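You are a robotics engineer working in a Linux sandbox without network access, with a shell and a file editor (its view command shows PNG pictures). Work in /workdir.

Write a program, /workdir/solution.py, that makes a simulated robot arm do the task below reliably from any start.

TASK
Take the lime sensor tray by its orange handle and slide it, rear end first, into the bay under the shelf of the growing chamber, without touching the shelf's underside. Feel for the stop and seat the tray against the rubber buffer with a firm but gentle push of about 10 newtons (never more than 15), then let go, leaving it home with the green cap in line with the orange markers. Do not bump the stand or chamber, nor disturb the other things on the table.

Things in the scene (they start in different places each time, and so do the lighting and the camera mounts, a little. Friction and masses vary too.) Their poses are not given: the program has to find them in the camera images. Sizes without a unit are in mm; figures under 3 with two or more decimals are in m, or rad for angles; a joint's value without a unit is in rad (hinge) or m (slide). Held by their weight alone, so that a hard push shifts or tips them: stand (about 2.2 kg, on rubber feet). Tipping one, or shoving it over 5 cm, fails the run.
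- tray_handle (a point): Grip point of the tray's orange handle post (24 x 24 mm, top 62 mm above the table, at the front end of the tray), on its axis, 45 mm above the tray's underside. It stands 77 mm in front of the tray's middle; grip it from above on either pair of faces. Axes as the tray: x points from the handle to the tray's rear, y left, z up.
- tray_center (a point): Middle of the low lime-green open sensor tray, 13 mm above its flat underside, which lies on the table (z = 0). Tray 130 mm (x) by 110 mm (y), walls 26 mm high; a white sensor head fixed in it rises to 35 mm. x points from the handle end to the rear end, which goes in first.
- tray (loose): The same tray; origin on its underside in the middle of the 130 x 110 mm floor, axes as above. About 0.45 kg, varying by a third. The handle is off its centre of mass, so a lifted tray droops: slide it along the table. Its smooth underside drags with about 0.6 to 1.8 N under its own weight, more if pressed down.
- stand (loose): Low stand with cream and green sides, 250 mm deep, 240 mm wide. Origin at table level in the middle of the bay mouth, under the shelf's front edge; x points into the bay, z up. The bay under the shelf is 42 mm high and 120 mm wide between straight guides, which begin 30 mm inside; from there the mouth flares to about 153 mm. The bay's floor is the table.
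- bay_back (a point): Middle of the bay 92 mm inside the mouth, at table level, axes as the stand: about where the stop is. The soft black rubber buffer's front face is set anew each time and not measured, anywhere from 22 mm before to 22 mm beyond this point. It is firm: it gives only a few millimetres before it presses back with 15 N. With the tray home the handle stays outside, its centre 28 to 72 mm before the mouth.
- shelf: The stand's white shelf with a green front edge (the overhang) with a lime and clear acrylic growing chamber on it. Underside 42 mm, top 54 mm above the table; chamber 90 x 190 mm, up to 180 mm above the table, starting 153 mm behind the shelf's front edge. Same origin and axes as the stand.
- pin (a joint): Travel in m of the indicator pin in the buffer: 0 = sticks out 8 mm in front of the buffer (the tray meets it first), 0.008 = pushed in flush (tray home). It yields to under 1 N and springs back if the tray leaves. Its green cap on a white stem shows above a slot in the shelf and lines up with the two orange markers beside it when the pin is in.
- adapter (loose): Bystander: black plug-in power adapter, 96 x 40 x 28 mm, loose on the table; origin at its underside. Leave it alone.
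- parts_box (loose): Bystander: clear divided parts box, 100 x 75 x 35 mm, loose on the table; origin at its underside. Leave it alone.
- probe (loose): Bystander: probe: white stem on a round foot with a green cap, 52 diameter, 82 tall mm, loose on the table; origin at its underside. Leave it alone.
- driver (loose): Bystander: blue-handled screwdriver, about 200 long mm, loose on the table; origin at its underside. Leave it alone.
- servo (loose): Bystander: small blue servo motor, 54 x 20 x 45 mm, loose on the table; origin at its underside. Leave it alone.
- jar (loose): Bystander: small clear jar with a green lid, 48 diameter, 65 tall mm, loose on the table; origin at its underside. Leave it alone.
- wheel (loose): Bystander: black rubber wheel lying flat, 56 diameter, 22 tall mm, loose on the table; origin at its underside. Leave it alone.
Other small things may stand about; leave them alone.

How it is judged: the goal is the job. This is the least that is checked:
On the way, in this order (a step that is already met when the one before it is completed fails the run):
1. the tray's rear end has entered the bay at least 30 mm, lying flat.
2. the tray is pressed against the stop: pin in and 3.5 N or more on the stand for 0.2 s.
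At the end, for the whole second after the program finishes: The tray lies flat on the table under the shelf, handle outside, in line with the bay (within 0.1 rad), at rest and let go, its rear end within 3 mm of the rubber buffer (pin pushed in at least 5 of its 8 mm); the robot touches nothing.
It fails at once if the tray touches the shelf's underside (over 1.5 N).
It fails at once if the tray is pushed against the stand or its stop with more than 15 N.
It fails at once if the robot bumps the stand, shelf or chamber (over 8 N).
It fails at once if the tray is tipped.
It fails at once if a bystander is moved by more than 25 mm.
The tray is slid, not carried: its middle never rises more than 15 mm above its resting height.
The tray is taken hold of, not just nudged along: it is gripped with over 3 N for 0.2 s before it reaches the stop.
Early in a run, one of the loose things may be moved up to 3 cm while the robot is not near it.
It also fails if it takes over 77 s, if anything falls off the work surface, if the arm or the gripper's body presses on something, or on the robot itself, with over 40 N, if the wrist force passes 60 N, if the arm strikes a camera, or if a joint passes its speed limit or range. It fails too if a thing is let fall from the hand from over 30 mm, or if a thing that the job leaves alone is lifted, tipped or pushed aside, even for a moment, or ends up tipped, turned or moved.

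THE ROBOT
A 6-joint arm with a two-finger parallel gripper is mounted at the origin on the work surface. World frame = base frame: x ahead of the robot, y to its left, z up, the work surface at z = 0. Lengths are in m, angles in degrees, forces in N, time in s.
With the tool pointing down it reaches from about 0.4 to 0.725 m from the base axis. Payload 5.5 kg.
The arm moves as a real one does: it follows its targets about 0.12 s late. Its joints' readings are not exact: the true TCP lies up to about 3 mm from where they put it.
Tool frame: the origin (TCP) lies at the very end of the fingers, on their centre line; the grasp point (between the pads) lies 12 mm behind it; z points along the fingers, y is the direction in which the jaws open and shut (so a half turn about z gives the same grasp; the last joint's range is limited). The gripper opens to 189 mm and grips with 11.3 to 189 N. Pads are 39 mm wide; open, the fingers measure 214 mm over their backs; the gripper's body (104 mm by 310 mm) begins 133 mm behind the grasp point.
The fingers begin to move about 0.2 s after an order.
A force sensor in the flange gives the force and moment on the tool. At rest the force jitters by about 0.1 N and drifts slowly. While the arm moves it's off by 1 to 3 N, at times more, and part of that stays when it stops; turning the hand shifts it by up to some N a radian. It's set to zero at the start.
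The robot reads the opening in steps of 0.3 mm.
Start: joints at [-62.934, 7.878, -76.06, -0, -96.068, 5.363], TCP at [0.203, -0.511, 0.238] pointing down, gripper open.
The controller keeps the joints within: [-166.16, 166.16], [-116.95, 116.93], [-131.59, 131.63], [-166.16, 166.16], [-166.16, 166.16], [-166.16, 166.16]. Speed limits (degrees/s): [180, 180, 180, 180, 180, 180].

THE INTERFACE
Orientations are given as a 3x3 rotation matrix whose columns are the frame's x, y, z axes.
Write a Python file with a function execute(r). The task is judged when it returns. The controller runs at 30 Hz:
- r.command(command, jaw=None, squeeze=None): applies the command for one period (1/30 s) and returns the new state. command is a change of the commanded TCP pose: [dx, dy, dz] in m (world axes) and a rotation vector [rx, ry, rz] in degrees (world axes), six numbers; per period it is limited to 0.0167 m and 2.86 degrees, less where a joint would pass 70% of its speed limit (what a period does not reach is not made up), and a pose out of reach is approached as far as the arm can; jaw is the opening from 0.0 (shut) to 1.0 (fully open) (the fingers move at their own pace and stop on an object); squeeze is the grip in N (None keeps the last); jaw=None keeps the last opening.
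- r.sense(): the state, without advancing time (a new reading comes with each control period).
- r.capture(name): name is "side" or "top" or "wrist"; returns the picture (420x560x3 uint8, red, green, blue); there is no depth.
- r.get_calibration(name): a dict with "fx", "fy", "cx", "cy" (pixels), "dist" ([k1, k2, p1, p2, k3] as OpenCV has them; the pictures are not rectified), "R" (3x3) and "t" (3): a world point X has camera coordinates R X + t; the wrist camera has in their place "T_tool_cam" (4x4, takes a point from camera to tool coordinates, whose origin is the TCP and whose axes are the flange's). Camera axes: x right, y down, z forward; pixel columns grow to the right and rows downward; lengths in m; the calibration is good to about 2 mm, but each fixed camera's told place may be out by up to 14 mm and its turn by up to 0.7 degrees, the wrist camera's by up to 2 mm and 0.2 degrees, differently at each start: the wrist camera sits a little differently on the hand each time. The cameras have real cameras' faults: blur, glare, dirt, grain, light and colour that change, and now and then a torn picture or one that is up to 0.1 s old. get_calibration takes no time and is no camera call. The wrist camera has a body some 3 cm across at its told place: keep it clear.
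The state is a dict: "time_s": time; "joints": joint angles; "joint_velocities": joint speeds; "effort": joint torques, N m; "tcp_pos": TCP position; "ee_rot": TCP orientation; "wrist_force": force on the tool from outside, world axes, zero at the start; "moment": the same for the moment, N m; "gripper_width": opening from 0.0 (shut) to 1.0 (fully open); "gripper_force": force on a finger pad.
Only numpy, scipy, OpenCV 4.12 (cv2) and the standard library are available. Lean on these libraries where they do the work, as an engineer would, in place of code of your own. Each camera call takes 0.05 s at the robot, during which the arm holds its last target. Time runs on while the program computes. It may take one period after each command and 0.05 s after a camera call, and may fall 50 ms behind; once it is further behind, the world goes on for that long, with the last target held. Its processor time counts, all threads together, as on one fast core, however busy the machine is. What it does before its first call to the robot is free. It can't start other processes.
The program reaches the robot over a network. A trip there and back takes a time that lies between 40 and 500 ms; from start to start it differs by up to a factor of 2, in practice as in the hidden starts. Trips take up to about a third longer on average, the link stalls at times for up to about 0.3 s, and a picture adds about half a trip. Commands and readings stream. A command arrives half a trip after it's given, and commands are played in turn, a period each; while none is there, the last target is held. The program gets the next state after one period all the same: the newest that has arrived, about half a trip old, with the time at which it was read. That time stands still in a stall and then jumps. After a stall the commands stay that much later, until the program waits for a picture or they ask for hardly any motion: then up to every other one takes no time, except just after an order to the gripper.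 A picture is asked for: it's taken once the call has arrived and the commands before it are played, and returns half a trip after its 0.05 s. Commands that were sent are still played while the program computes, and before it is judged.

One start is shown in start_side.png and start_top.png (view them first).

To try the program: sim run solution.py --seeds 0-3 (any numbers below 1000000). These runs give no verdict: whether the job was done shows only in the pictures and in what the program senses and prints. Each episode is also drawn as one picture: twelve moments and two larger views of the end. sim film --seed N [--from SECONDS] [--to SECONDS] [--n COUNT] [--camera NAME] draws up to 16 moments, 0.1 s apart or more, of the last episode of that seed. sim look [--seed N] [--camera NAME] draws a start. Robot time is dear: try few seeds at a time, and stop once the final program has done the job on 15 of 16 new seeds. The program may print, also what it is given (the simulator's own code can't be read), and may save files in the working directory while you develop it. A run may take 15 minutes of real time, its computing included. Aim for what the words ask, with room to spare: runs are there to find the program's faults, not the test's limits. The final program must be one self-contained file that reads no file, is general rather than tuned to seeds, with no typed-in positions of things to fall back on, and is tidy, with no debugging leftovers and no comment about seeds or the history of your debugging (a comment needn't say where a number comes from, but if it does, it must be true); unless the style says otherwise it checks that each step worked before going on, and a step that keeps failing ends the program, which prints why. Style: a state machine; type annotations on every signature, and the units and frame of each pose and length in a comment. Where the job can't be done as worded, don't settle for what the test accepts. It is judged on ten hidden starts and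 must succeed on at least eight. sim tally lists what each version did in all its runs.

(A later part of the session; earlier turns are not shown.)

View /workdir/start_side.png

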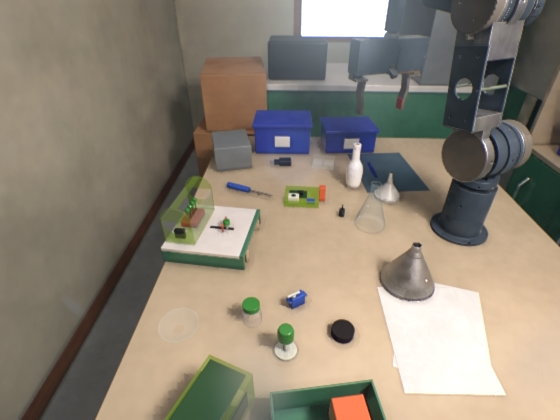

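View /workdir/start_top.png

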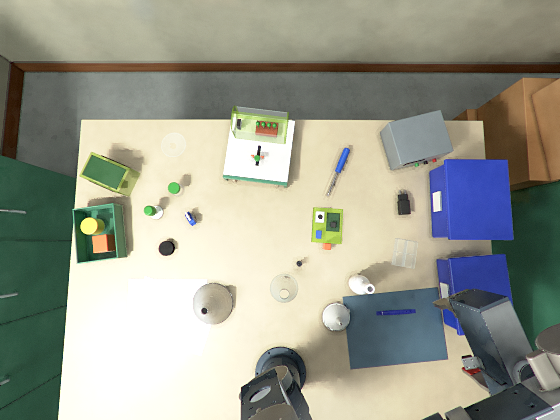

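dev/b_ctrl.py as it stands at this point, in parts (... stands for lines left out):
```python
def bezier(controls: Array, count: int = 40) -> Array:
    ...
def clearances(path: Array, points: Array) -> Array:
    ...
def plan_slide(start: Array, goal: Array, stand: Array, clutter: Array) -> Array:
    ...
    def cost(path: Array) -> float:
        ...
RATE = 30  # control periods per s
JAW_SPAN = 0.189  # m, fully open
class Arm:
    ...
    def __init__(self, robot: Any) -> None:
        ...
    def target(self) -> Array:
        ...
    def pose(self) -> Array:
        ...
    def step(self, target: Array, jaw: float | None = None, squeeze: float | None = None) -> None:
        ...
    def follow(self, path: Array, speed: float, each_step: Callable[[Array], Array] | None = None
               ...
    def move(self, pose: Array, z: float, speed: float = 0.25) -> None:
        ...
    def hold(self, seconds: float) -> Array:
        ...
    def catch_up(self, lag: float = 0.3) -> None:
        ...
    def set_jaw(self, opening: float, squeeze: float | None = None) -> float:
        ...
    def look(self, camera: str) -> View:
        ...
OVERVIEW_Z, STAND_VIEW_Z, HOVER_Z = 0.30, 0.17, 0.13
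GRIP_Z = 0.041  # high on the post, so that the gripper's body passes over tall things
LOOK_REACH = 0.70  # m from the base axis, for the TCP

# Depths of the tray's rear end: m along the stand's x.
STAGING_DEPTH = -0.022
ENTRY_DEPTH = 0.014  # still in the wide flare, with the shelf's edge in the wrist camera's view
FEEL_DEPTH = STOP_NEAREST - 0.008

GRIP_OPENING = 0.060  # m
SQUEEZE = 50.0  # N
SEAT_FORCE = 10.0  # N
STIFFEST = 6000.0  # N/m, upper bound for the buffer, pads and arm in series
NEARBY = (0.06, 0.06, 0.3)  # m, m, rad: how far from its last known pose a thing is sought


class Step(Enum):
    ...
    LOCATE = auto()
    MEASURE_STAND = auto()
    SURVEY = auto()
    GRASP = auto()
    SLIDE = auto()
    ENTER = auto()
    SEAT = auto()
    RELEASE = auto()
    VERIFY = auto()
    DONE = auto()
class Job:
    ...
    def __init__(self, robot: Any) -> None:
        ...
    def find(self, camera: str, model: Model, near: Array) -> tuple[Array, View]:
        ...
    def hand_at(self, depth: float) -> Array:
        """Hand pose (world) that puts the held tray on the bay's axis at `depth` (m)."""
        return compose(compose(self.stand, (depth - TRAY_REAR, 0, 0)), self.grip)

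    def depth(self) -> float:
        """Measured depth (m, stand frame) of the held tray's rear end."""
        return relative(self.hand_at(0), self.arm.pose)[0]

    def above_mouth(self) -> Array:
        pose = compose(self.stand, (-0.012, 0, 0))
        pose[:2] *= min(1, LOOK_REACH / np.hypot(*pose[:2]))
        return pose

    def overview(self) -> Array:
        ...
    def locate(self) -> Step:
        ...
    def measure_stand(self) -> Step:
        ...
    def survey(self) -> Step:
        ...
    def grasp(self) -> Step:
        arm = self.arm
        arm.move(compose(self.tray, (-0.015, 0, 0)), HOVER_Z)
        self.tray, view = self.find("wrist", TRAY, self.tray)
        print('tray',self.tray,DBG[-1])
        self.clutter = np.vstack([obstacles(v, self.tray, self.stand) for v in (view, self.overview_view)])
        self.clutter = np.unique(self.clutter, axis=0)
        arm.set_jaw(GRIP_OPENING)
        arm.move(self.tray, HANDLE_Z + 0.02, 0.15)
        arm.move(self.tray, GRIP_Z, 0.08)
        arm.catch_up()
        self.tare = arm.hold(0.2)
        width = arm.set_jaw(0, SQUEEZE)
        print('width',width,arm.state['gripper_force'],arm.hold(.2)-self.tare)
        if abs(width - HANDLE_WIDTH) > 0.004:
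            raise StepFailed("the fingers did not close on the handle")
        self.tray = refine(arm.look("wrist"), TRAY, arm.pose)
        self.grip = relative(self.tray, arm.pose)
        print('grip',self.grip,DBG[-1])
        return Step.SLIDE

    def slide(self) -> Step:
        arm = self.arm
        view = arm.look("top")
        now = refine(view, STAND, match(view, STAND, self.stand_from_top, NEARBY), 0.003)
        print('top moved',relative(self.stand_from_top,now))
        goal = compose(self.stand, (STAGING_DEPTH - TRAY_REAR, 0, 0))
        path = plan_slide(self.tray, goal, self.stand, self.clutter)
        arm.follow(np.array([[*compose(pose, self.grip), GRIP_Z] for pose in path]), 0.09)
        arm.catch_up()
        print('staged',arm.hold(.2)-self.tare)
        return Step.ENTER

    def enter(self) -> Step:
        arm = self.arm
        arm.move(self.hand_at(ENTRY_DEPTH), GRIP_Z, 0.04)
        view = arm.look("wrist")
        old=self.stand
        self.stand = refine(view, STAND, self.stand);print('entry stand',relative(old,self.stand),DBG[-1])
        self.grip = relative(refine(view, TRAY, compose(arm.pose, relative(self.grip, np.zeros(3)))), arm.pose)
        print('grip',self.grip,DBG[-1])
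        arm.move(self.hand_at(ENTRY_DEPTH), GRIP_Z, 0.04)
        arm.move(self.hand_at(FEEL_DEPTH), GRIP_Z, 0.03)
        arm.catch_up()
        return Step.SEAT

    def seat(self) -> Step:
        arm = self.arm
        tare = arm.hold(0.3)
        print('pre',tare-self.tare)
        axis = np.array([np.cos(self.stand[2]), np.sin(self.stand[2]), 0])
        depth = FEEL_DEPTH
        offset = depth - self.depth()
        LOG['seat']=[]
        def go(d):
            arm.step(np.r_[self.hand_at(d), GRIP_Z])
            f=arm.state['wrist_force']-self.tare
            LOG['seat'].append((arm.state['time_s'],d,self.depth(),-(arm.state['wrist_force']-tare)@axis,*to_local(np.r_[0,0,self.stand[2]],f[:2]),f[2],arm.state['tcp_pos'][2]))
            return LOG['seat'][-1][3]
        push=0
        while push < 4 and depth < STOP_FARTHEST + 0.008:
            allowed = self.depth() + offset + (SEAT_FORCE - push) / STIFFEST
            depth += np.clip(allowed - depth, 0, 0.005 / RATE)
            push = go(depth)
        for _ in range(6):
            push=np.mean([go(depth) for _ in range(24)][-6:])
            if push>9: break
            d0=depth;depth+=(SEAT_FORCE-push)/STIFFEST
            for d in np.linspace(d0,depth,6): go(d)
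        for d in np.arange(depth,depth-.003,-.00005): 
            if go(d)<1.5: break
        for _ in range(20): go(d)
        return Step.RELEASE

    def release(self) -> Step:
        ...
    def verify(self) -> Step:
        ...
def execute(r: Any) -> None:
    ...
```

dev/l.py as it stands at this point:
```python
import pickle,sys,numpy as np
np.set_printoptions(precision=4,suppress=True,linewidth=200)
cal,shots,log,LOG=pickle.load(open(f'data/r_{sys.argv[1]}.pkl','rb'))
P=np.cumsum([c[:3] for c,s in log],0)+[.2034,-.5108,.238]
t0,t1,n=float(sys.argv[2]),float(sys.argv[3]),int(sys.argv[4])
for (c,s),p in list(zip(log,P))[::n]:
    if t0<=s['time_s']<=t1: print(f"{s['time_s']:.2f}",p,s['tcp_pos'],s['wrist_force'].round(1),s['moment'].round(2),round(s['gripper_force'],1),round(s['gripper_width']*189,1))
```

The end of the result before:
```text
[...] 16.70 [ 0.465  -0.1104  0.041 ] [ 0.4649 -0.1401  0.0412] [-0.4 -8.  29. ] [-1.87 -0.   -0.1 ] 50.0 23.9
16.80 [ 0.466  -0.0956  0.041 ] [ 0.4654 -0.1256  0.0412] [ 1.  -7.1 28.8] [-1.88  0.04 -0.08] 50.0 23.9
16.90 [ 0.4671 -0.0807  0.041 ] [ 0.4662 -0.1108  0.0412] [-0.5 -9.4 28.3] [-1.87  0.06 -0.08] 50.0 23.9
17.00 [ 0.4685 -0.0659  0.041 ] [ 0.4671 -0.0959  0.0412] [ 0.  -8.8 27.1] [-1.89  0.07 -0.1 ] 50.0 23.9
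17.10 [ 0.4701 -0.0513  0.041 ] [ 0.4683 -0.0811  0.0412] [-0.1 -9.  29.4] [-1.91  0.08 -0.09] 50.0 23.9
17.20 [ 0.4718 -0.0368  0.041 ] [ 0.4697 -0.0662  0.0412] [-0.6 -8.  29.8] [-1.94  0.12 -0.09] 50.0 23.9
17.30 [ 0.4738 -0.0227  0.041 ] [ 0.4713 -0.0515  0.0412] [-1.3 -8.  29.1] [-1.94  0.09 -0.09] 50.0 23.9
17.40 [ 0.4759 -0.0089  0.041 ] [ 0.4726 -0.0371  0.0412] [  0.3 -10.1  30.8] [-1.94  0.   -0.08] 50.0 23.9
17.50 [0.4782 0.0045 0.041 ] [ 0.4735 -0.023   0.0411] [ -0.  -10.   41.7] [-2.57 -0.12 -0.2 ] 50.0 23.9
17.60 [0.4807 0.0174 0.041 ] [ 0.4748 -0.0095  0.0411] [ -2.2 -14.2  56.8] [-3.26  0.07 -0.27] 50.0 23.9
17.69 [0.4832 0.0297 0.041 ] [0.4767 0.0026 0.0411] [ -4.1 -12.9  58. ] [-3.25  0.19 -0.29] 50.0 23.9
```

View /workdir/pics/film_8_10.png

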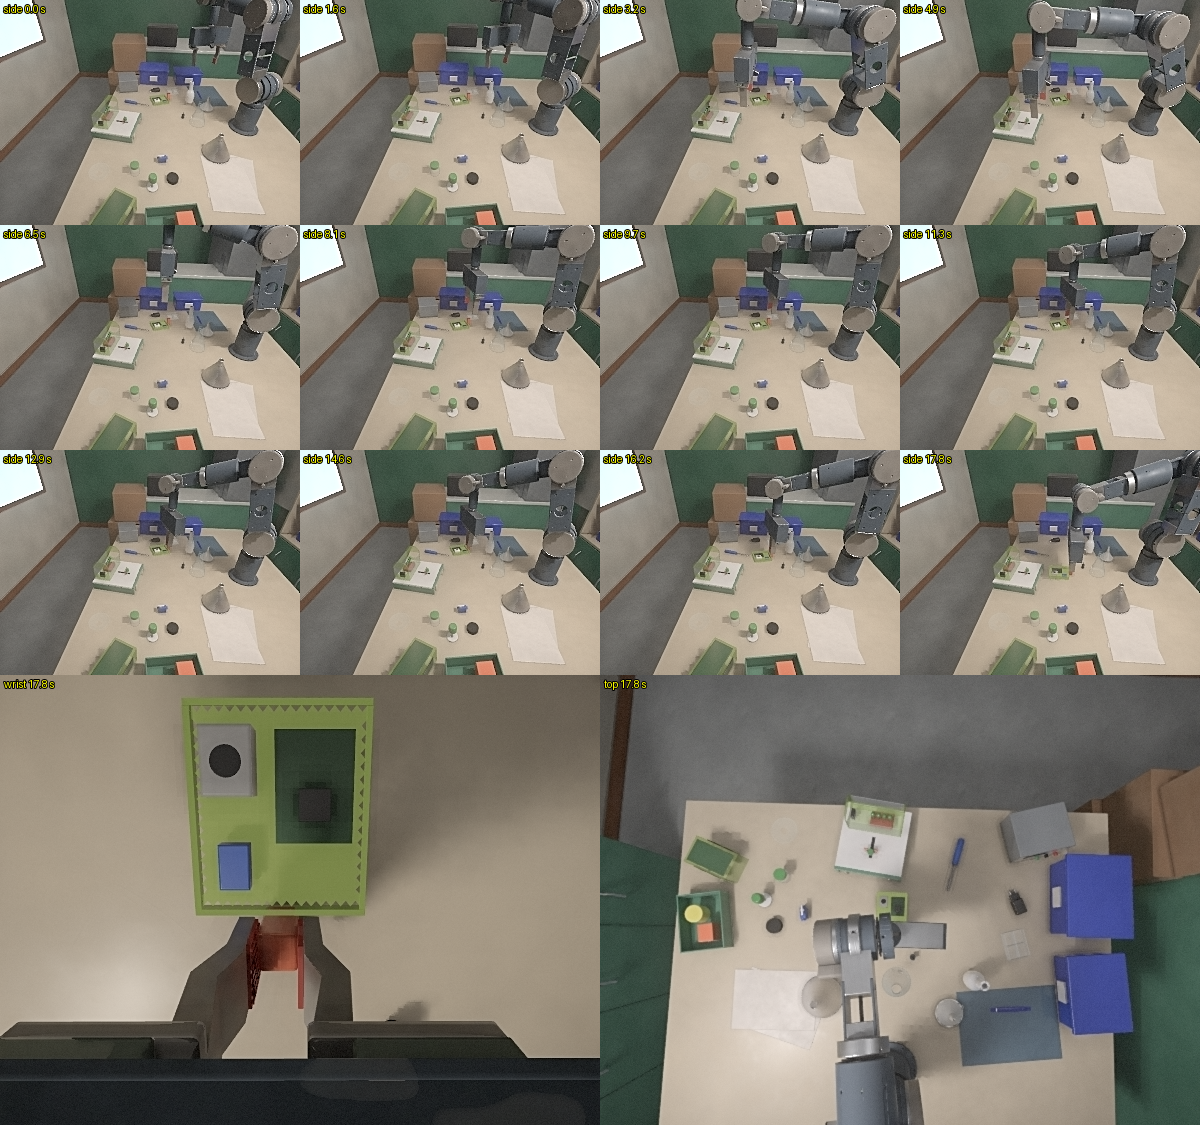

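```bash
cd /workdir; python3 - <<'E'
s=open('dev/b_ctrl.py').read()
def rep(a,b):
    global s
    assert a in s,a
    s=s.replace(a,b)
rep("SQUEEZE = 50.0","SQUEEZE = 25.0")
rep('''        self.tray = refine(arm.look("wrist"), TRAY, arm.pose)
''','''        self.z = arm.state["tcp_pos"][2] + 0.0012
        arm.move(arm.target[:3], self.z)
        self.tray = refine(arm.look("wrist"), TRAY, arm.pose)
        print('lifted',arm.hold(.2)-self.tare,arm.state['moment'])
''')
rep('''    def above_mouth(''','''    def ride(self, target: Array) -> Array:
        force = self.arm.state["wrist_force"] - self.tare
        if force[2] > 4:
            self.z += 0.00005
        return np.r_[target[:3], self.z]

    def above_mouth(''')
rep("GRIP_Z] for pose in path]), 0.09)","self.z] for pose in path]), 0.08, self.ride)")
rep("arm.move(self.hand_at(ENTRY_DEPTH), GRIP_Z, 0.04)","arm.follow(np.array([arm.target,[*self.hand_at(ENTRY_DEPTH), self.z]]), 0.04,self.ride)")
rep("arm.move(self.hand_at(FEEL_DEPTH), GRIP_Z, 0.03)","arm.follow(np.array([arm.target,[*self.hand_at(FEEL_DEPTH), self.z]]), 0.03,self.ride)")
rep("arm.step(np.r_[self.hand_at(d), GRIP_Z])","arm.step(self.ride(self.hand_at(d)))")
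open('dev/b_ctrl.py','w').write(s)
E
cat dev/a_vision.py dev/b_ctrl.py dev/z_wrap.py > dev/try.py; sim run dev/try.py --seeds 9-10
cat > dev/s.py <<'E'
import pickle,sys,numpy as np
np.set_printoptions(precision=2,suppress=True,linewidth=200)
L=np.array(pickle.load(open(f'data/r_{sys.argv[1]}.pkl','rb'))[3]['seat']);L[:,[1,2,7]]*=1e3
print(L[::int(sys.argv[2])])
E
python3 dev/s.py 17060 4;  python3 dev/s.py 27499 4; python3 dev/l.py 17060 12 25 6
```

```text
seed 9: ran (44.98 s, 0.93 s of it while the program computed)
  peaks (forces smoothed over 0.04 s; joint_speed as a share of its limit): {'wrist_N': 10.65, 'joint_speed': 0.28}
  printed:
    id 17060
    LOCATE 0.0
    MEASURE_STAND 0.1
    stand [0.6507 0.1102 0.1084] (0.09600409459320837, 0.10461712601349545) ('stand', 122, 122, 4, -0.19, 0.0055, 0.04)
    SURVEY 4.3917
    GRASP 6.65
    tray [ 0.435  -0.1469 -0.1827] ('tray', 114, 114, 62, 0.1, -0.0029, 0.06)
    width 0.024143206406448875 24.998987317085266 [-0.1973 -0.7784 -0.6028]
    lifted [ 1.2205 -0.3613 -0.3511] [-0.1906 -0.1376 -0.0766]
    grip [-0.0007  0.003  -0.0191] ('tray', 114, 112, 62, 0.1, 0.0005, 0.05)
    SLIDE 14.1417
    top moved [-0.0001 -0.0026  0.    ]
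    plan 129 0.021999999999999936 0.0178758071728934 [[0.434, -0.149, -0.164], [0.452, -0.12, -0.132], [0.458, -0.055, -0.057], [0.466, 0.026, 0.035], [0.488, 0.092, 0.108]]
    staged [-0.7832  0.8121 -5.3309]
    ENTER 18.8167
    entry stand [ 0.0016 -0.0007  0.0013] ('stand', 122, 116, 4, 0.38, 0.0048, 0.12)
    grip [-0.0025  0.0028 -0.0024] ('tray', 113, 111, 59, -11.31, 0.2161, 0.13)
    SEAT 23.725
    pre [-0.8664  1.4151 -5.4305]
    RELEASE 40.125
    0.05996860946117947 free [-0.4857  0.4736 -0.5162]
    VERIFY 42.2
    end [-0.0012  0.0007 -0.0011] (0.10500812036488502, 0.10498338816189035) ('stand', 122, 122, 4, 0.02, 0.004, 0.07)
seed 10: ran (41.73 s, 0.84 s of it while the program computed)
  peaks (forces smoothed over 0.04 s; joint_speed as a share of its limit): {'wrist_N': 9.78, 'joint_speed': 0.24}
  printed:
    id 27499
    LOCATE 0.0
    MEASURE_STAND 0.1
    stand [ 0.6792  0.105  -0.1444] (0.07679843967614604, 0.08471607546360035) ('stand', 122, 122, 4, 0.11, -0.0015, 0.09)
    SURVEY 4.3583
    GRASP 6.85
    tray [ 0.4856 -0.3077  0.3386] ('tray', 114, 114, 62, 0.16, -0.008, 0.07)
    width 0.02388360203648706 24.999819695949554 [-0.2036 -0.7341  1.5348]
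    lifted [ 1.5147 -0.7941  2.3073] [-0.4467 -0.546   0.0585]
    grip [-0.0007  0.0004 -0.0021] ('tray', 114, 114, 62, 0.14, -0.0057, 0.05)
    SLIDE 14.35
    top moved [-0.0149  0.0087 -0.0025]
    plan 182 0.02199999999999988 0.025398288034908695 [[0.485, -0.307, 0.341], [0.467, -0.254, 0.285], [0.464, -0.132, 0.151], [0.48, 0.014, -0.013], [0.517, 0.129, -0.144]]
    staged [-1.1465 -0.186  -4.0426]
    ENTER 21.5583
    entry stand [ 0.0012 -0.001  -0.0002] ('stand', 122, 118, 4, -0.08, 0.0013, 0.08)
    grip [-0.0025  0.0002 -0.0019] ('tray', 113, 112, 60, -10.1, 0.1888, 0.1)
    SEAT 26.45
    pre [-1.1716  0.5554 -3.9475]
    RELEASE 36.8417
    0.05996860946117947 free [-1.1394  0.4957 -0.1921]
    VERIFY 38.8917
    end [-0.0009  0.0006  0.0012] (0.08438569591411947, 0.08520857304911698) ('stand', 122, 122, 4, -0.04, -0.0007, 0.05)
seed 9 drawn, picture: /workdir/pics/film_10_9.png
seed 10 drawn, picture: /workdir/pics/film_10_10.png
2 run
[[ 24.06  62.17  61.95  -0.01  -0.7    1.48  -5.36  43.53]
 [ 24.19  62.83  61.89   0.18  -0.88   1.48  -5.47  43.4 ]
 [ 24.32  63.5   62.64  -0.5   -0.21   1.57  -5.06  43.54]
 [ 24.46  64.17  63.32  -0.53  -0.18   1.26  -5.26  43.55]
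 [ 24.59  64.83  63.97  -0.23  -0.48   0.98  -5.57  43.53]
 [ 24.73  65.5   64.63  -0.47  -0.23   1.18  -4.69  43.53]
 [ 24.82  66.17  65.13  -0.05  -0.66   1.29  -5.29  43.53]
 [ 24.99  66.83  65.91   0.42  -1.13   1.16  -5.07  43.53]
 [ 25.12  67.5   66.52   0.76  -1.47   1.49  -5.19  43.52]
 [ 25.26  68.17  67.21   0.5   -1.2    1.53  -5.3   43.54]
 [ 25.39  68.83  67.86   0.2   -0.91   1.49  -5.11  43.52]
 [ 25.52  69.5   68.52  -0.08  -0.62   0.66  -5.34  43.53]
 [ 25.66  70.17  69.18   0.02  -0.73   0.69  -5.35  43.52]
 [ 25.79  70.83  69.83   0.26  -0.97   0.35  -5.38  43.52]
 [ 25.93  71.5   70.49   0.29  -1.     0.62  -5.72  43.52]
 [ 26.06  72.17  71.15   0.37  -1.07   0.71  -5.28  43.52]
 [ 26.19  72.83  71.83   0.34  -1.04   1.13  -5.14  43.52]
 [ 26.32  73.5   72.49   0.22  -0.92   1.35  -5.24  43.52]
 [ 26.46  74.17  73.16  -0.26  -0.44   1.34  -5.34  43.53]
 [ 26.59  74.83  73.83   0.01  -0.71   1.14  -5.59  43.54]
 [ 26.73  75.5   74.49   0.42  -1.13   0.83  -5.76  43.52]
 [ 26.86  76.17  75.15   0.34  -1.04   1.65  -5.63  43.52]
 [ 26.99  76.83  75.81   0.84  -1.54   1.39  -4.95  43.51]
 [ 27.12  77.5   76.49   0.45  -1.16   1.23  -4.77  43.52]
 [ 27.26  78.17  77.17   1.22  -1.93   1.33  -4.66  43.53]
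 [ 27.39  78.83  77.83   0.47  -1.18   0.94  -4.68  43.52]
 [ 27.52  79.5   78.5   -0.08  -0.63   0.98  -4.97  43.52]
 [ 27.66  80.17  79.15  -0.29  -0.42   0.94  -5.09  43.52]
 [ 27.79  80.83  79.82  -0.22  -0.49   0.85  -5.72  43.52]
 [ 27.93  81.5   80.49   0.09  -0.8    0.78  -5.6   43.53]
 [ 28.06  82.17  81.16   0.69  -1.39   0.93  -5.82  43.53]
 [ 28.18  82.83  81.77   0.64  -1.34   1.01  -5.28  43.52]
 [ 28.32  83.5   82.48   0.22  -0.93   1.03  -5.34  43.51]
 [ 28.46  84.17  83.16   0.32  -1.03   1.05  -4.51  43.52]
 [ 28.58  84.83  83.77   0.06  -0.76   1.24  -5.77  43.52]
 [ 28.73  85.5   84.49   0.15  -0.86   0.8   -5.63  43.52]
 [ 28.86  86.17  85.15   0.32  -1.02   1.06  -5.28  43.52]
 [ 28.98  86.83  85.78   0.34  -1.05   1.02  -6.21  43.52]
 [ 29.12  87.5   86.5   -0.25  -0.46   0.79  -5.82  43.54]
 [ 29.26  88.17  87.16   0.1   -0.8    1.02  -5.25  43.53]
 [ 29.39  88.83  87.81  -0.14  -0.56   1.24  -5.22  43.52]
 [ 29.52  89.5   88.44   0.45  -1.16   1.11  -5.32  43.52]
 [ 29.66  90.17  89.13   0.03  -0.73   0.3   -4.75  43.53]
 [ 29.79  90.83  89.8    0.36  -1.06   1.02  -4.85  43.51]
 [ 29.93  91.5   90.46   0.93  -1.63   0.7   -5.12  43.5 ]
 [ 30.06  92.17  91.14   0.34  -1.04   1.29  -5.28  43.52]
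 [ 30.19  92.83  91.79   0.23  -0.94   1.16  -4.86  43.52]
 [ 30.32  93.5   92.48  -0.05  -0.66   1.65  -5.16  43.53]
 [ 30.46  94.17  93.15   0.5   -1.21   1.18  -4.75  43.52]
 [ 30.59  94.83  93.8    0.26  -0.96   0.78  -5.26  43.52]
 [ 30.73  95.5   94.48   0.5   -1.2    1.19  -5.01  43.52]
 [ 30.86  96.17  95.15   0.11  -0.81   1.22  -4.81  43.52]
 [ 30.99  96.83  95.8    0.07  -0.78   1.78  -5.36  43.51]
 [ 31.12  97.5   96.48   0.58  -1.29   1.3   -5.3   43.52]
 [ 31.26  98.17  97.05   1.84  -2.55   1.61  -4.97  43.5 ]
 [ 31.39  98.65  97.57   3.63  -4.33   1.91  -4.24  43.5 ]
 [ 31.52  98.68  98.01   5.27  -5.98   1.95  -3.07  43.44]
 [ 31.66  98.68  98.22   6.02  -6.73   1.5   -3.35  43.45]
 [ 31.79  98.68  98.28   6.13  -6.84   2.64  -3.48  43.48]
 [ 31.93  98.68  98.29   5.87  -6.57   2.83  -3.46  43.5 ]
 [ 32.06  98.68  98.28   5.57  -6.28   2.94  -3.49  43.49]
 [ 32.19  98.68  98.29   5.83  -6.53   3.04  -3.74  43.48]
 [ 32.33  98.95  98.28   5.99  -6.7    2.96  -3.73  43.47]
 [ 32.46  99.35  98.41   6.91  -7.62   2.39  -3.29  43.44]
 [ 32.59  99.35  98.69   7.28  -7.99   2.21  -2.78  43.4 ]
 [ 32.73  99.35  98.74   7.41  -8.11   2.27  -2.51  43.41]
 [ 32.86  99.35  98.75   7.47  -8.17   2.18  -2.51  43.42]
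 [ 32.99  99.35  98.76   7.51  -8.22   2.02  -2.81  43.43]
 [ 33.12  99.35  98.75   7.59  -8.29   2.23  -2.45  43.43]
 [ 33.26  99.35  98.75   7.36  -8.07   2.2   -2.53  43.43]
 [ 33.39  99.68  98.76   7.52  -8.23   1.98  -2.7   43.43]
 [ 33.52  99.76  98.92   8.15  -8.85   1.84  -2.24  43.39]
 [ 33.66  99.76  98.98   7.85  -8.56   2.01  -1.88  43.42]
 [ 33.79  99.76  99.     8.09  -8.79   1.74  -2.15  43.41]
 [ 33.92  99.76  98.98   7.95  -8.66   2.02  -2.    43.38]
 [ 34.06  99.76  98.99   8.12  -8.82   1.79  -1.75  43.4 ]
 [ 34.18  99.76  98.98   8.24  -8.94   1.88  -2.06  43.4 ]
 [ 34.33  99.88  98.99   8.35  -9.06   1.72  -2.13  43.4 ]
 [ 34.46 100.06  99.     8.07  -8.78   1.83  -2.09  43.41]
 [ 34.59 100.06  99.25   8.37  -9.07   1.44  -2.27  43.37]
 [ 34.73 100.06  99.34   8.7   -9.4    2.82  -1.92  43.37]
 [ 34.86 100.06  99.34   8.81  -9.51   2.92  -2.11  43.37]
 [ 34.99 100.06  99.33   8.61  -9.32   2.84  -2.09  43.35]
 [ 35.12 100.06  99.33   8.67  -9.38   3.25  -2.11  43.35]
 [ 35.26 100.06  99.32   8.69  -9.4    3.12  -2.27  43.35]
 [ 35.39 100.26  99.34   8.65  -9.36   2.92  -2.1   43.36]
 [ 35.52 100.3   99.17   8.31  -9.01   3.05  -1.41  43.36]
 [ 35.66 100.3   99.35   8.67  -9.37   2.84  -1.85  43.38]
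 [ 35.79 100.3   99.34   8.73  -9.44   2.93  -2.02  43.37]
 [ 35.92 100.3   99.36   8.85  -9.56   2.85  -1.72  43.38]
 [ 36.06 100.3   99.36   8.67  -9.37   2.89  -1.86  43.39]
 [ 36.19 100.3   99.36   8.71  -9.42   2.99  -1.83  43.39]
 [ 36.33 100.39  99.35   8.56  -9.26   2.94  -2.15  43.39]
 [ 36.45 100.51  99.35   8.95  -9.66   2.74  -1.72  43.38]
 [ 36.45 100.51  99.35   8.95  -9.66   2.74  -1.72  43.38]
 [ 36.73 100.51  99.26   8.88  -9.58   3.39  -0.65  43.12]
 [ 36.86 100.51  99.25   8.74  -9.45   3.08  -0.71  43.11]
 [ 36.99 100.51  99.26   8.54  -9.25   3.26  -0.43  43.12]
 [ 37.12 100.51  99.25   8.9   -9.6    3.11  -0.46  43.12]
 [ 37.26 100.51  99.26   8.56  -9.27   3.43  -0.51  43.13]
 [ 37.39 100.69  99.27  10.23 -10.94   3.29  -1.02  43.14]
 [ 37.52 100.64  99.57   9.39 -10.1    2.59  -1.84  43.42]
 [ 37.66 100.44  99.57   9.47 -10.18   2.77  -1.59  43.36]
 [ 37.79 100.24  99.57   9.24  -9.95   2.82  -1.51  43.35]
 [ 37.92 100.04  99.59   9.47 -10.18   2.73  -1.95  43.36]
 [ 38.06  99.84  99.57   9.57 -10.28   2.7   -1.46  43.35]
 [ 38.19  99.64  99.58   9.5  -10.21   3.12  -1.79  43.36]
 [ 38.33  99.44  99.58   9.32 -10.03   2.88  -1.52  43.36]
 [ 38.46  99.24  99.57   9.64 -10.35   2.64  -1.88  43.34]
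 [ 38.59  99.04  99.58   8.98  -9.68   2.96  -1.8   43.37]
 [ 38.73  98.84  99.59   9.29 -10.     2.78  -1.69  43.35]
 [ 38.86  98.64  99.58   9.46 -10.16   2.51  -1.74  43.35]
 [ 38.99  98.44  99.58   9.32 -10.03   2.72  -1.73  43.36]
 [ 39.12  98.24  99.59   9.4  -10.11   2.57  -1.69  43.37]
 [ 39.25  98.04  99.62   8.78  -9.49   2.32  -1.97  43.47]
 [ 39.39  97.84  99.75   9.38 -10.09   1.69  -3.38  43.81]
 [ 39.52  97.74  99.84   9.89 -10.6    1.48  -4.09  44.1 ]
 [ 39.66  97.74  99.95   9.93 -10.64   0.78  -3.49  44.34]
 [ 39.79  97.74  99.97   9.82 -10.52   0.6   -3.7   44.37]
 [ 39.92  97.74  99.96   9.8  -10.5    0.87  -3.73  44.35]
 [ 40.06  97.74  99.98   9.8  -10.51   1.1   -3.78  44.37]]
[[ 26.77  62.17  62.05  -0.25  -0.99   0.12  -4.22  43.31]
 [ 26.92  62.83  62.04   1.06  -2.3   -0.17  -4.22  43.27]
 [ 27.04  63.5   62.82   0.39  -1.62   0.16  -4.12  43.29]
 [ 27.18  64.17  63.33  -0.12  -1.12   0.54  -3.68  43.28]
 [ 27.32  64.83  64.03  -0.33  -0.91   0.51  -3.73  43.28]
 [ 27.45  65.5   64.69   0.22  -1.46   0.47  -3.91  43.27]
 [ 27.58  66.17  65.37  -0.07  -1.17   0.3   -3.98  43.29]
 [ 27.72  66.83  66.02  -0.15  -1.09   0.12  -4.05  43.28]
 [ 27.85  67.5   66.66  -0.43  -0.81   0.06  -3.95  43.28]
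 [ 27.98  68.17  67.33  -0.69  -0.55   0.21  -3.79  43.29]
 [ 28.12  68.83  67.99  -0.62  -0.62  -0.16  -3.65  43.28]
 [ 28.25  69.5   68.66  -0.44  -0.8    0.38  -3.24  43.29]
 [ 28.38  70.17  69.33  -0.36  -0.88   0.68  -4.25  43.28]
 [ 28.52  70.83  69.97  -0.51  -0.73   0.54  -3.53  43.27]
 [ 28.65  71.5   70.64  -0.1   -1.14   0.71  -4.09  43.27]
 [ 28.78  72.17  71.31   0.18  -1.42   0.6   -4.17  43.28]
 [ 28.91  72.83  71.95  -0.09  -1.15   0.27  -3.98  43.28]
 [ 29.05  73.5   72.65  -0.02  -1.22   0.27  -4.57  43.27]
 [ 29.18  74.17  73.32   0.27  -1.51  -0.23  -4.29  43.25]
 [ 29.32  74.83  73.98   0.52  -1.76  -0.02  -3.94  43.27]
 [ 29.45  75.5   74.65   0.27  -1.51   0.12  -4.01  43.27]
 [ 29.58  76.17  75.32   0.4   -1.64  -0.01  -4.01  43.27]
 [ 29.71  76.83  75.93   0.65  -1.89  -0.17  -4.14  43.27]
 [ 29.85  77.5   76.64   0.48  -1.71  -0.09  -4.28  43.27]
 [ 29.98  78.17  77.32   0.71  -1.95  -0.1   -3.51  43.27]
 [ 30.12  78.83  77.88   1.51  -2.75   0.06  -3.41  43.27]
 [ 30.25  79.42  78.35   2.59  -3.83  -0.03  -3.31  43.22]
 [ 30.38  79.64  78.82   4.35  -5.59  -0.09  -2.29  43.19]
 [ 30.52  79.64  79.14   5.36  -6.6    0.52  -1.47  43.16]
 [ 30.65  79.64  79.19   5.39  -6.63   0.29  -1.55  43.18]
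 [ 30.78  79.64  79.18   5.43  -6.67   0.3   -1.41  43.17]
 [ 30.92  79.64  79.19   5.5   -6.74   0.49  -1.54  43.18]
 [ 31.05  79.64  79.18   5.69  -6.93   0.34  -1.48  43.18]
 [ 31.18  79.64  79.17   5.61  -6.85   0.48  -1.48  43.15]
 [ 31.32  80.23  79.18   5.46  -6.7    0.52  -1.52  43.17]
 [ 31.45  80.38  79.41   6.72  -7.96  -0.19  -1.16  43.15]
 [ 31.58  80.38  79.65   7.71  -8.95   0.44  -1.08  43.15]
 [ 31.72  80.38  79.66   7.75  -8.99   0.37  -0.99  43.14]
 [ 31.85  80.38  79.66   7.46  -8.7    0.55  -0.99  43.15]
 [ 31.98  80.38  79.65   7.45  -8.69   0.49  -1.13  43.14]
 [ 32.11  80.38  79.65   7.56  -8.8    0.69  -0.96  43.14]
 [ 32.25  80.55  79.66   7.5   -8.74   0.48  -1.36  43.16]
 [ 32.38  80.8   79.66   7.67  -8.91   0.48  -1.19  43.15]
 [ 32.52  80.8   79.82   8.21  -9.45  -0.47  -0.71  43.11]
 [ 32.65  80.8   79.86   8.63  -9.87  -0.29  -0.37  43.11]
 [ 32.68  80.8   79.86   8.54  -9.78  -0.41  -0.45  43.13]
 [ 32.92  80.8   79.86   8.72  -9.96  -0.09  -0.15  43.12]
 [ 33.05  80.8   79.86   8.64  -9.88  -0.4   -0.32  43.13]
 [ 33.18  80.8   79.86   8.73  -9.97  -0.47  -0.52  43.11]
 [ 33.32  80.98  79.86   8.71  -9.95  -0.26  -0.26  43.12]
 [ 33.45  81.02  79.86   8.65  -9.89  -0.71   0.18  43.12]
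 [ 33.58  81.02  80.12   9.33 -10.57   0.25  -0.24  43.11]
 [ 33.72  81.02  80.14   9.3  -10.54   0.42  -0.47  43.1 ]
 [ 33.85  81.02  80.16   9.2  -10.44   0.29  -0.47  43.09]
 [ 33.98  81.02  80.15   9.13 -10.37   0.32  -0.14  43.1 ]
 [ 34.12  81.02  80.15   9.21 -10.45   0.47  -0.05  43.1 ]
 [ 34.25  80.92  80.16   9.   -10.24   0.25  -0.12  43.1 ]
 [ 34.38  80.72  80.16   9.2  -10.44   0.09  -0.19  43.1 ]
 [ 34.51  80.52  80.14   9.26 -10.5    0.13  -0.13  43.1 ]
 [ 34.65  80.32  80.15   9.03 -10.27  -0.03  -0.19  43.09]
 [ 34.78  80.12  80.14   9.01 -10.25   0.17   0.04  43.09]
 [ 34.91  79.92  80.14   9.04 -10.28   0.19  -0.24  43.1 ]
 [ 35.05  79.72  80.14   9.02 -10.26   0.33  -0.05  43.1 ]
 [ 35.18  79.52  80.13   9.04 -10.28   0.11  -0.03  43.08]
 [ 35.32  79.32  80.16   9.16 -10.4    0.16  -0.22  43.1 ]
 [ 35.44  79.12  80.15   8.8  -10.04   0.15  -0.12  43.1 ]
 [ 35.58  78.92  80.16   9.38 -10.62   0.19  -0.32  43.1 ]
 [ 35.72  78.72  80.15   9.2  -10.44   0.25  -0.14  43.11]
 [ 35.85  78.52  80.15   9.11 -10.35   0.18  -0.15  43.1 ]
 [ 35.98  78.32  80.14   9.02 -10.25   0.18  -0.15  43.09]
 [ 36.11  78.12  80.28   9.1  -10.34   0.13  -1.42  43.46]
 [ 36.25  78.02  80.34   9.33 -10.57  -0.37  -2.92  43.69]
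 [ 36.38  78.02  80.43   7.64  -8.88  -0.56  -2.77  43.91]
 [ 36.52  78.02  80.46   7.74  -8.98  -0.65  -2.99  43.95]
 [ 36.65  78.02  80.45   7.78  -9.02  -0.93  -2.71  43.93]
 [ 36.78  78.02  80.45   7.98  -9.22  -0.6   -2.59  43.94]]
12.01 [ 0.435  -0.1469  0.041 ] [ 0.435  -0.1474  0.0415] [-0.8  2.1 -0.5] [-0.02  0.01 -0.02] 0.0 60.0
12.12 [ 0.435  -0.1469  0.041 ] [ 0.435  -0.1474  0.0415] [-0.8  2.6 -0.6] [-0.02 -0.   -0.01] 0.0 60.0
12.64 [ 0.435  -0.1469  0.041 ] [ 0.435  -0.1473  0.0415] [-1.1  1.4 -1.4] [-0.19  0.03 -0.04] 25.0 24.1
12.84 [ 0.435  -0.1469  0.041 ] [ 0.435  -0.1473  0.0415] [-1.2  1.6 -1.2] [-0.17  0.05 -0.05] 25.0 24.1
13.04 [ 0.435  -0.1469  0.0413] [ 0.435  -0.1471  0.0415] [-1.6  0.5  2.8] [-0.54  0.17 -0.11] 25.0 24.1
13.24 [ 0.435  -0.1469  0.0426] [ 0.435  -0.1471  0.0415] [-1.6  0.2  3.1] [-0.54  0.18 -0.1 ] 25.0 24.1
13.44 [ 0.435  -0.1469  0.0426] [ 0.435  -0.1471  0.0415] [-0.5  0.1  2.3] [-0.61 -0.06 -0.11] 25.0 24.1
13.64 [ 0.435  -0.1469  0.0426] [ 0.4342 -0.1469  0.0415] [0.8 1.8 2.1] [-0.13 -0.6  -0.01] 25.0 24.1
13.97 [ 0.435  -0.1469  0.0426] [ 0.4336 -0.1468  0.0415] [1.2 1.9 1.8] [-0.12 -0.66 -0.03] 25.0 24.1
14.47 [ 0.4333 -0.1463  0.0426] [ 0.4337 -0.1464  0.0422] [-1.1  2.1 -4.5] [-0.16  0.25 -0.04] 25.0 24.1
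14.67 [ 0.4339 -0.1462  0.0426] [ 0.435  -0.1467  0.0444] [ 0.   4.3 -5.9] [0.54 0.26 0.09] 25.0 23.9
14.87 [ 0.4367 -0.1455  0.0426] [ 0.4351 -0.1467  0.0445] [-0.8  2.  -5.6] [-0.04  0.42 -0.03] 25.0 23.9
15.07 [ 0.442  -0.142   0.0426] [ 0.436  -0.1459  0.0434] [-2.5  2.8 -1.2] [-0.57  0.1  -0.14] 25.0 23.9
15.27 [ 0.4475 -0.1334  0.0426] [ 0.4419 -0.1412  0.0433] [-0.9  1.2 -1. ] [-0.8  -0.14 -0.21] 25.0 23.9
15.47 [ 0.4515 -0.1196  0.0426] [ 0.4474 -0.1313  0.0431] [-1.8 -0.4 -1.4] [-0.84 -0.29 -0.2 ] 25.0 23.9
15.67 [ 0.4541 -0.1017  0.0426] [ 0.4518 -0.1167  0.0431] [-1.7  1.5  0.3] [-0.85 -0.29 -0.23] 25.0 23.9
15.87 [ 0.4558 -0.0804  0.0426] [ 0.457  -0.0984  0.0442] [-1.3  1.9 -5.9] [-0.04  0.46 -0.04] 25.0 23.9
16.07 [ 0.457  -0.0566  0.0426] [ 0.4578 -0.0765  0.044 ] [-1.6  2.3 -5. ] [-0.12  0.32 -0.03] 25.0 23.9
16.27 [ 0.4583 -0.0316  0.0426] [ 0.458  -0.0526  0.0436] [-0.3  2.2 -2.6] [-0.41  0.03 -0.1 ] 25.0 23.9
16.47 [ 0.4602 -0.0064  0.0426] [ 0.459  -0.0275  0.0433] [-0.4  2.9 -2.3] [-0.53 -0.12 -0.14] 25.0 23.9
16.67 [0.4631 0.0178 0.0426] [ 0.4598 -0.0025  0.0433] [-0.9  1.9 -0.2] [-0.53 -0.19 -0.14] 25.0 23.9
16.87 [0.4669 0.0397 0.0427] [0.4604 0.0205 0.0415] [-0.9 -0.1  6.3] [-0.74 -0.21 -0.21] 25.0 23.9
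17.07 [0.4716 0.0586 0.043 ] [0.4642 0.0419 0.0415] [-2.7  0.7  4. ] [-0.56 -0.21 -0.2 ] 25.0 23.9
17.27 [0.4765 0.0735 0.0431] [0.4694 0.059  0.042 ] [-1.8  2.8 -4.2] [-0.2   0.09 -0.1 ] 25.0 23.9
17.47 [0.481  0.0842 0.0431] [0.4748 0.0717 0.0427] [-1.3  4.  -4.6] [-0.04  0.38 -0.03] 25.0 23.9
17.67 [0.4843 0.091  0.0431] [0.4802 0.083  0.0432] [-1.5  2.9 -5.5] [-0.03  0.35 -0.03] 25.0 23.9
17.87 [0.4861 0.0943 0.0431] [0.484  0.0903 0.0434] [-1.5  3.4 -6.6] [-0.05  0.34 -0.02] 25.0 23.9
18.07 [0.4866 0.0953 0.0431] [0.486  0.094  0.0435] [-0.7  2.6 -6. ] [-0.05  0.36 -0.03] 25.0 23.9
18.27 [0.4866 0.0954 0.0431] [0.4868 0.0952 0.0435] [-1.5  2.9 -5.4] [-0.08  0.37 -0.02] 25.0 23.9
18.47 [0.4866 0.0954 0.0431] [0.4868 0.0953 0.0435] [-1.7  3.1 -5.6] [-0.1   0.36 -0.02] 25.0 23.9
18.82 [0.4866 0.0954 0.0431] [0.4868 0.0953 0.0435] [-1.9  3.1 -5.8] [-0.09  0.36 -0.03] 25.0 23.9
19.02 [0.4876 0.0955 0.0431] [0.4868 0.0953 0.0435] [-1.8  3.  -5.8] [-0.09  0.36 -0.03] 25.0 23.9
19.22 [0.4928 0.096  0.0431] [0.4885 0.0959 0.0435] [-1.7  2.8 -6. ] [-0.11  0.44 -0.03] 25.0 23.9
19.42 [0.5019 0.097  0.0431] [0.4945 0.0977 0.0435] [-2.   4.6 -5.7] [ 0.09  0.47 -0.02] 25.0 23.9
19.62 [0.512  0.0981 0.0431] [0.5037 0.0979 0.0436] [-3.   2.9 -5.8] [-0.12  0.36 -0.02] 25.0 23.9
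19.82 [0.5194 0.0989 0.0431] [0.5134 0.0982 0.0436] [-1.   3.3 -5.4] [-0.09  0.33 -0.03] 25.0 23.9
20.01 [0.5223 0.0993 0.0431] [0.5199 0.0986 0.0436] [-1.4  3.2 -6.1] [-0.09  0.29 -0.03] 25.0 23.9
20.22 [0.5224 0.0993 0.0431] [0.5224 0.0988 0.0436] [-1.7  3.4 -6. ] [-0.1   0.32 -0.04] 25.0 23.9
20.42 [0.5224 0.0993 0.0431] [0.5225 0.0988 0.0436] [-2.   3.7 -6. ] [-0.09  0.36 -0.04] 25.0 23.9
20.62 [0.5224 0.0993 0.0431] [0.5225 0.0988 0.0436] [-2.   3.4 -6.1] [-0.1   0.38 -0.03] 25.0 23.9
20.86 [0.5224 0.0989 0.0431] [0.5225 0.0988 0.0436] [-2.1  3.5 -6. ] [-0.1   0.38 -0.03] 25.0 23.9
21.14 [0.5223 0.0982 0.0431] [0.5225 0.0988 0.0436] [-1.9  3.4 -6.5] [-0.09  0.35 -0.03] 25.0 23.9
21.35 [0.5223 0.0981 0.0431] [0.5226 0.098  0.0436] [-2.4  3.1 -5.8] [-0.1   0.37 -0.03] 25.0 23.9
21.55 [0.5232 0.0982 0.0431] [0.5227 0.0977 0.0436] [-1.9  4.  -6.1] [-0.1   0.37 -0.04] 25.0 23.9
21.75 [0.5265 0.0985 0.0431] [0.523  0.0976 0.0435] [-2.2  3.6 -6.1] [-0.12  0.36 -0.03] 25.0 23.9
21.95 [0.5323 0.0992 0.0431] [0.5262 0.098  0.0436] [-2.3  3.5 -6.2] [-0.12  0.4  -0.04] 25.0 23.9
22.15 [0.5403 0.1    0.0431] [0.5321 0.0986 0.0436] [-1.9  3.3 -5.4] [-0.09  0.39 -0.03] 25.0 23.9
22.35 [0.5492 0.101  0.0431] [0.5399 0.0995 0.0436] [-2.1  3.  -6. ] [-0.12  0.38 -0.03] 25.0 23.9
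22.55 [0.5576 0.1019 0.0431] [0.5488 0.1005 0.0436] [-1.2  3.  -5.6] [-0.08  0.35 -0.02] 25.0 23.9
22.75 [0.5642 0.1027 0.0431] [0.5572 0.1014 0.0436] [-1.8  2.9 -5.4] [-0.11  0.34 -0.02] 25.0 23.9
22.95 [0.5683 0.1031 0.0431] [0.5638 0.1026 0.0435] [-2.   4.2 -6.5] [-0.09  0.32 -0.03] 25.0 23.9
23.15 [0.5699 0.1033 0.0431] [0.5681 0.1031 0.0435] [-2.1  3.1 -5.4] [-0.11  0.33 -0.03] 25.0 23.9
23.35 [0.57   0.1033 0.0431] [0.5698 0.1032 0.0435] [-1.7  3.3 -6.1] [-0.09  0.34 -0.04] 25.0 23.9
23.55 [0.57   0.1033 0.0431] [0.57   0.1033 0.0436] [-1.8  4.  -6. ] [-0.1   0.36 -0.05] 25.0 23.9
23.89 [0.57   0.1033 0.0431] [0.57   0.1033 0.0435] [-1.9  3.6 -6. ] [-0.11  0.38 -0.04] 25.0 23.9
24.09 [0.5704 0.1034 0.0431] [0.57   0.1033 0.0435] [-1.7  3.7 -6. ] [-0.11  0.35 -0.02] 25.0 23.9
24.29 [0.5714 0.1035 0.0431] [0.5705 0.1034 0.0435] [-1.1  3.8 -5.7] [-0.11  0.34 -0.05] 25.0 23.9
24.49 [0.5724 0.1036 0.0431] [0.5715 0.1034 0.0436] [-1.4  3.4 -5.7] [-0.1   0.37 -0.04] 25.0 23.9
24.69 [0.5733 0.1037 0.0431] [0.5725 0.1035 0.0435] [-1.6  3.2 -5.3] [-0.1   0.38 -0.03] 25.0 23.9
24.89 [0.5743 0.1038 0.0431] [0.5735 0.1036 0.0435] [-1.6  3.5 -5.6] [-0.1   0.36 -0.03] 25.0 23.9
```

```bash
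cd /workdir; python3 - <<'E'
s=open('dev/b_ctrl.py').read()
def rep(a,b):
    global s
    assert a in s,a
    s=s.replace(a,b)
rep("SQUEEZE = 25.0","SQUEEZE = 11.3")
a=s.index("        push=0\n");b=s.index("        return Step.RELEASE")
s=s[:a]+'''        push=0;P=[0,0]
        while push < 9.5 and depth < STOP_FARTHEST + 0.01:
            allowed = self.depth() + (SEAT_FORCE - push) / STIFFEST
            depth += np.clip(allowed - depth, 0.0007/RATE, 0.005 / RATE)
            P.append(go(depth));push=np.mean(P[-3:])
        for _ in range(24): go(depth)
'''+s[b:]
open('dev/b_ctrl.py','w').write(s)
E
cat dev/a_vision.py dev/b_ctrl.py dev/z_wrap.py > dev/try.py; sim run dev/try.py --seeds 9-10
cat > dev/pl.py <<'E'
import pickle,sys,numpy as np,cv2
rows=[]
for a in sys.argv[1:]:
    cal,shots,log,LOG=pickle.load(open(f'data/r_{a}.pkl','rb'))
    t=np.array([s['time_s'] for c,s in log]);F=np.array([s['wrist_force'] for c,s in log]);g=np.array([s['gripper_force'] for c,s in log])
    z=np.array([s['tcp_pos'][2] for c,s in log]);zc=np.cumsum([c[2] for c,s in log])+.238
    k=np.argmax(g>3);F=F-F[k-20:k-8].mean(0);t0=t[k]-1
    im=np.full((420,1800,3),255,'u1');X=((t-t0)*50).astype(int)
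    for v in range(-12,21,2): cv2.line(im,(0,260-v*12),(1800,260-v*12),(0,0,0) if v==0 else (225,225,225));cv2.putText(im,str(v),(0,260-v*12),0,.35,(0,0,0))
    for s_ in range(0,36,2): cv2.putText(im,f'{t0+s_:.0f}',(s_*50,415),0,.4,(0,0,0))
    for y,c in ((F[:,0],(0,0,255)),(F[:,1],(0,180,0)),(F[:,2],(255,0,0)),((z-.041)*2000+10,(0,0,0)),((zc-.041)*2000+10,(0,160,255))):
        cv2.polylines(im,[np.c_[X,np.clip(260-y*12,-5,500)].astype('i4')],False,c)
    cv2.putText(im,a,(40,20),0,.6,(0,0,0));rows.append(im)
cv2.imwrite('m.png',np.vstack(rows))
E
python3 dev/pl.py 17060 27499
```

View /workdir/m.png

```text
seed 9: ran (39.78 s, 0.78 s of it while the program computed)
  peaks (forces smoothed over 0.04 s; joint_speed as a share of its limit): {'wrist_N': 10.06, 'joint_speed': 0.28}
  printed:
    id 17060
    LOCATE 0.0
    MEASURE_STAND 0.1
    stand [0.6507 0.1102 0.1084] (0.09600409459320837, 0.10461712601349545) ('stand', 122, 122, 4, -0.19, 0.0055, 0.04)
    SURVEY 4.3917
    GRASP 6.5583
    tray [ 0.435  -0.1469 -0.1826] ('tray', 114, 114, 62, 0.12, -0.0032, 0.05)
    width 0.024143206406448875 11.299720108509064 [ 0.0007 -0.5043 -1.3841]
    lifted [ 0.7913 -0.9382 -0.746 ] [-0.1673 -0.1151 -0.0715]
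    grip [-0.0007  0.003  -0.0178] ('tray', 114, 113, 62, 0.13, 0.0001, 0.05)
    SLIDE 13.9583
    top moved [-0.0001 -0.002   0.0012]
    plan 128 0.021999999999999936 0.017990723213452513 [[0.434, -0.15, -0.165], [0.452, -0.12, -0.134], [0.458, -0.055, -0.058], [0.466, 0.026, 0.034], [0.488, 0.092, 0.108]]
    staged [-0.916   0.3556 -4.1652]
    ENTER 18.6167
    entry stand [ 0.0016 -0.0008  0.0009] ('stand', 122, 112, 4, 0.36, 0.0051, 0.09)
    grip [-0.0025  0.0027 -0.003 ] ('tray', 113, 110, 59, -12.42, 0.2337, 0.15)
    SEAT 23.5583
    pre [-1.7955  0.7588 -2.9922]
    RELEASE 34.9917
    0.05996860946117947 free [-1.6931  0.7665 -0.751 ]
    VERIFY 37.0417
    end [-0.0011  0.0007  0.0001] (0.10509975772068336, 0.10495000635707616) ('stand', 122, 122, 4, 0.05, 0.004, 0.02)
seed 10: ran (38.23 s, 0.81 s of it while the program computed)
  peaks (forces smoothed over 0.04 s; joint_speed as a share of its limit): {'wrist_N': 10.12, 'joint_speed': 0.24}
  printed:
    id 27499
    LOCATE 0.0
    MEASURE_STAND 0.1
    stand [ 0.6792  0.105  -0.1444] (0.07679843967614604, 0.08471607546360035) ('stand', 122, 122, 4, 0.11, -0.0015, 0.09)
    SURVEY 4.3583
    GRASP 6.85
    tray [ 0.4856 -0.3078  0.3388] ('tray', 114, 114, 62, 0.18, -0.0083, 0.08)
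    width 0.02388360203648706 11.29916712641716 [-0.4453 -0.9613  2.6038]
    lifted [ 1.8955 -1.1938  6.5447] [-0.4431 -0.5069  0.0326]
    grip [-0.0006  0.0003 -0.0018] ('tray', 114, 114, 62, 0.17, -0.0063, 0.05)
    SLIDE 14.275
    top moved [-0.015   0.0087 -0.0031]
    plan 185 0.02199999999999988 0.025618073249891127 [[0.486, -0.308, 0.34], [0.468, -0.254, 0.285], [0.464, -0.132, 0.151], [0.48, 0.014, -0.013], [0.517, 0.129, -0.144]]
    staged [-1.3139 -0.3975 -3.4923]
    ENTER 21.4667
    entry stand [ 0.0012 -0.001   0.0003] ('stand', 122, 111, 4, -0.01, 0.0007, 0.08)
    grip [-0.0022  0.0002 -0.0014] ('tray', 114, 112, 61, -12.04, 0.2214, 0.1)
    SEAT 26.4417
    pre [-1.4727  0.5341 -2.7509]
    RELEASE 33.375
    0.05996860946117947 free [-1.1199 -0.1455  0.2028]
    VERIFY 35.4167
    end [-0.001   0.0007  0.0001] (0.08511490294502186, 0.08492780808134374) ('stand', 122, 122, 4, 0.03, -0.0009, 0.02)
seed 9 drawn, picture: /workdir/pics/film_12_9.png
seed 10 drawn, picture: /workdir/pics/film_12_10.png
2 run
```

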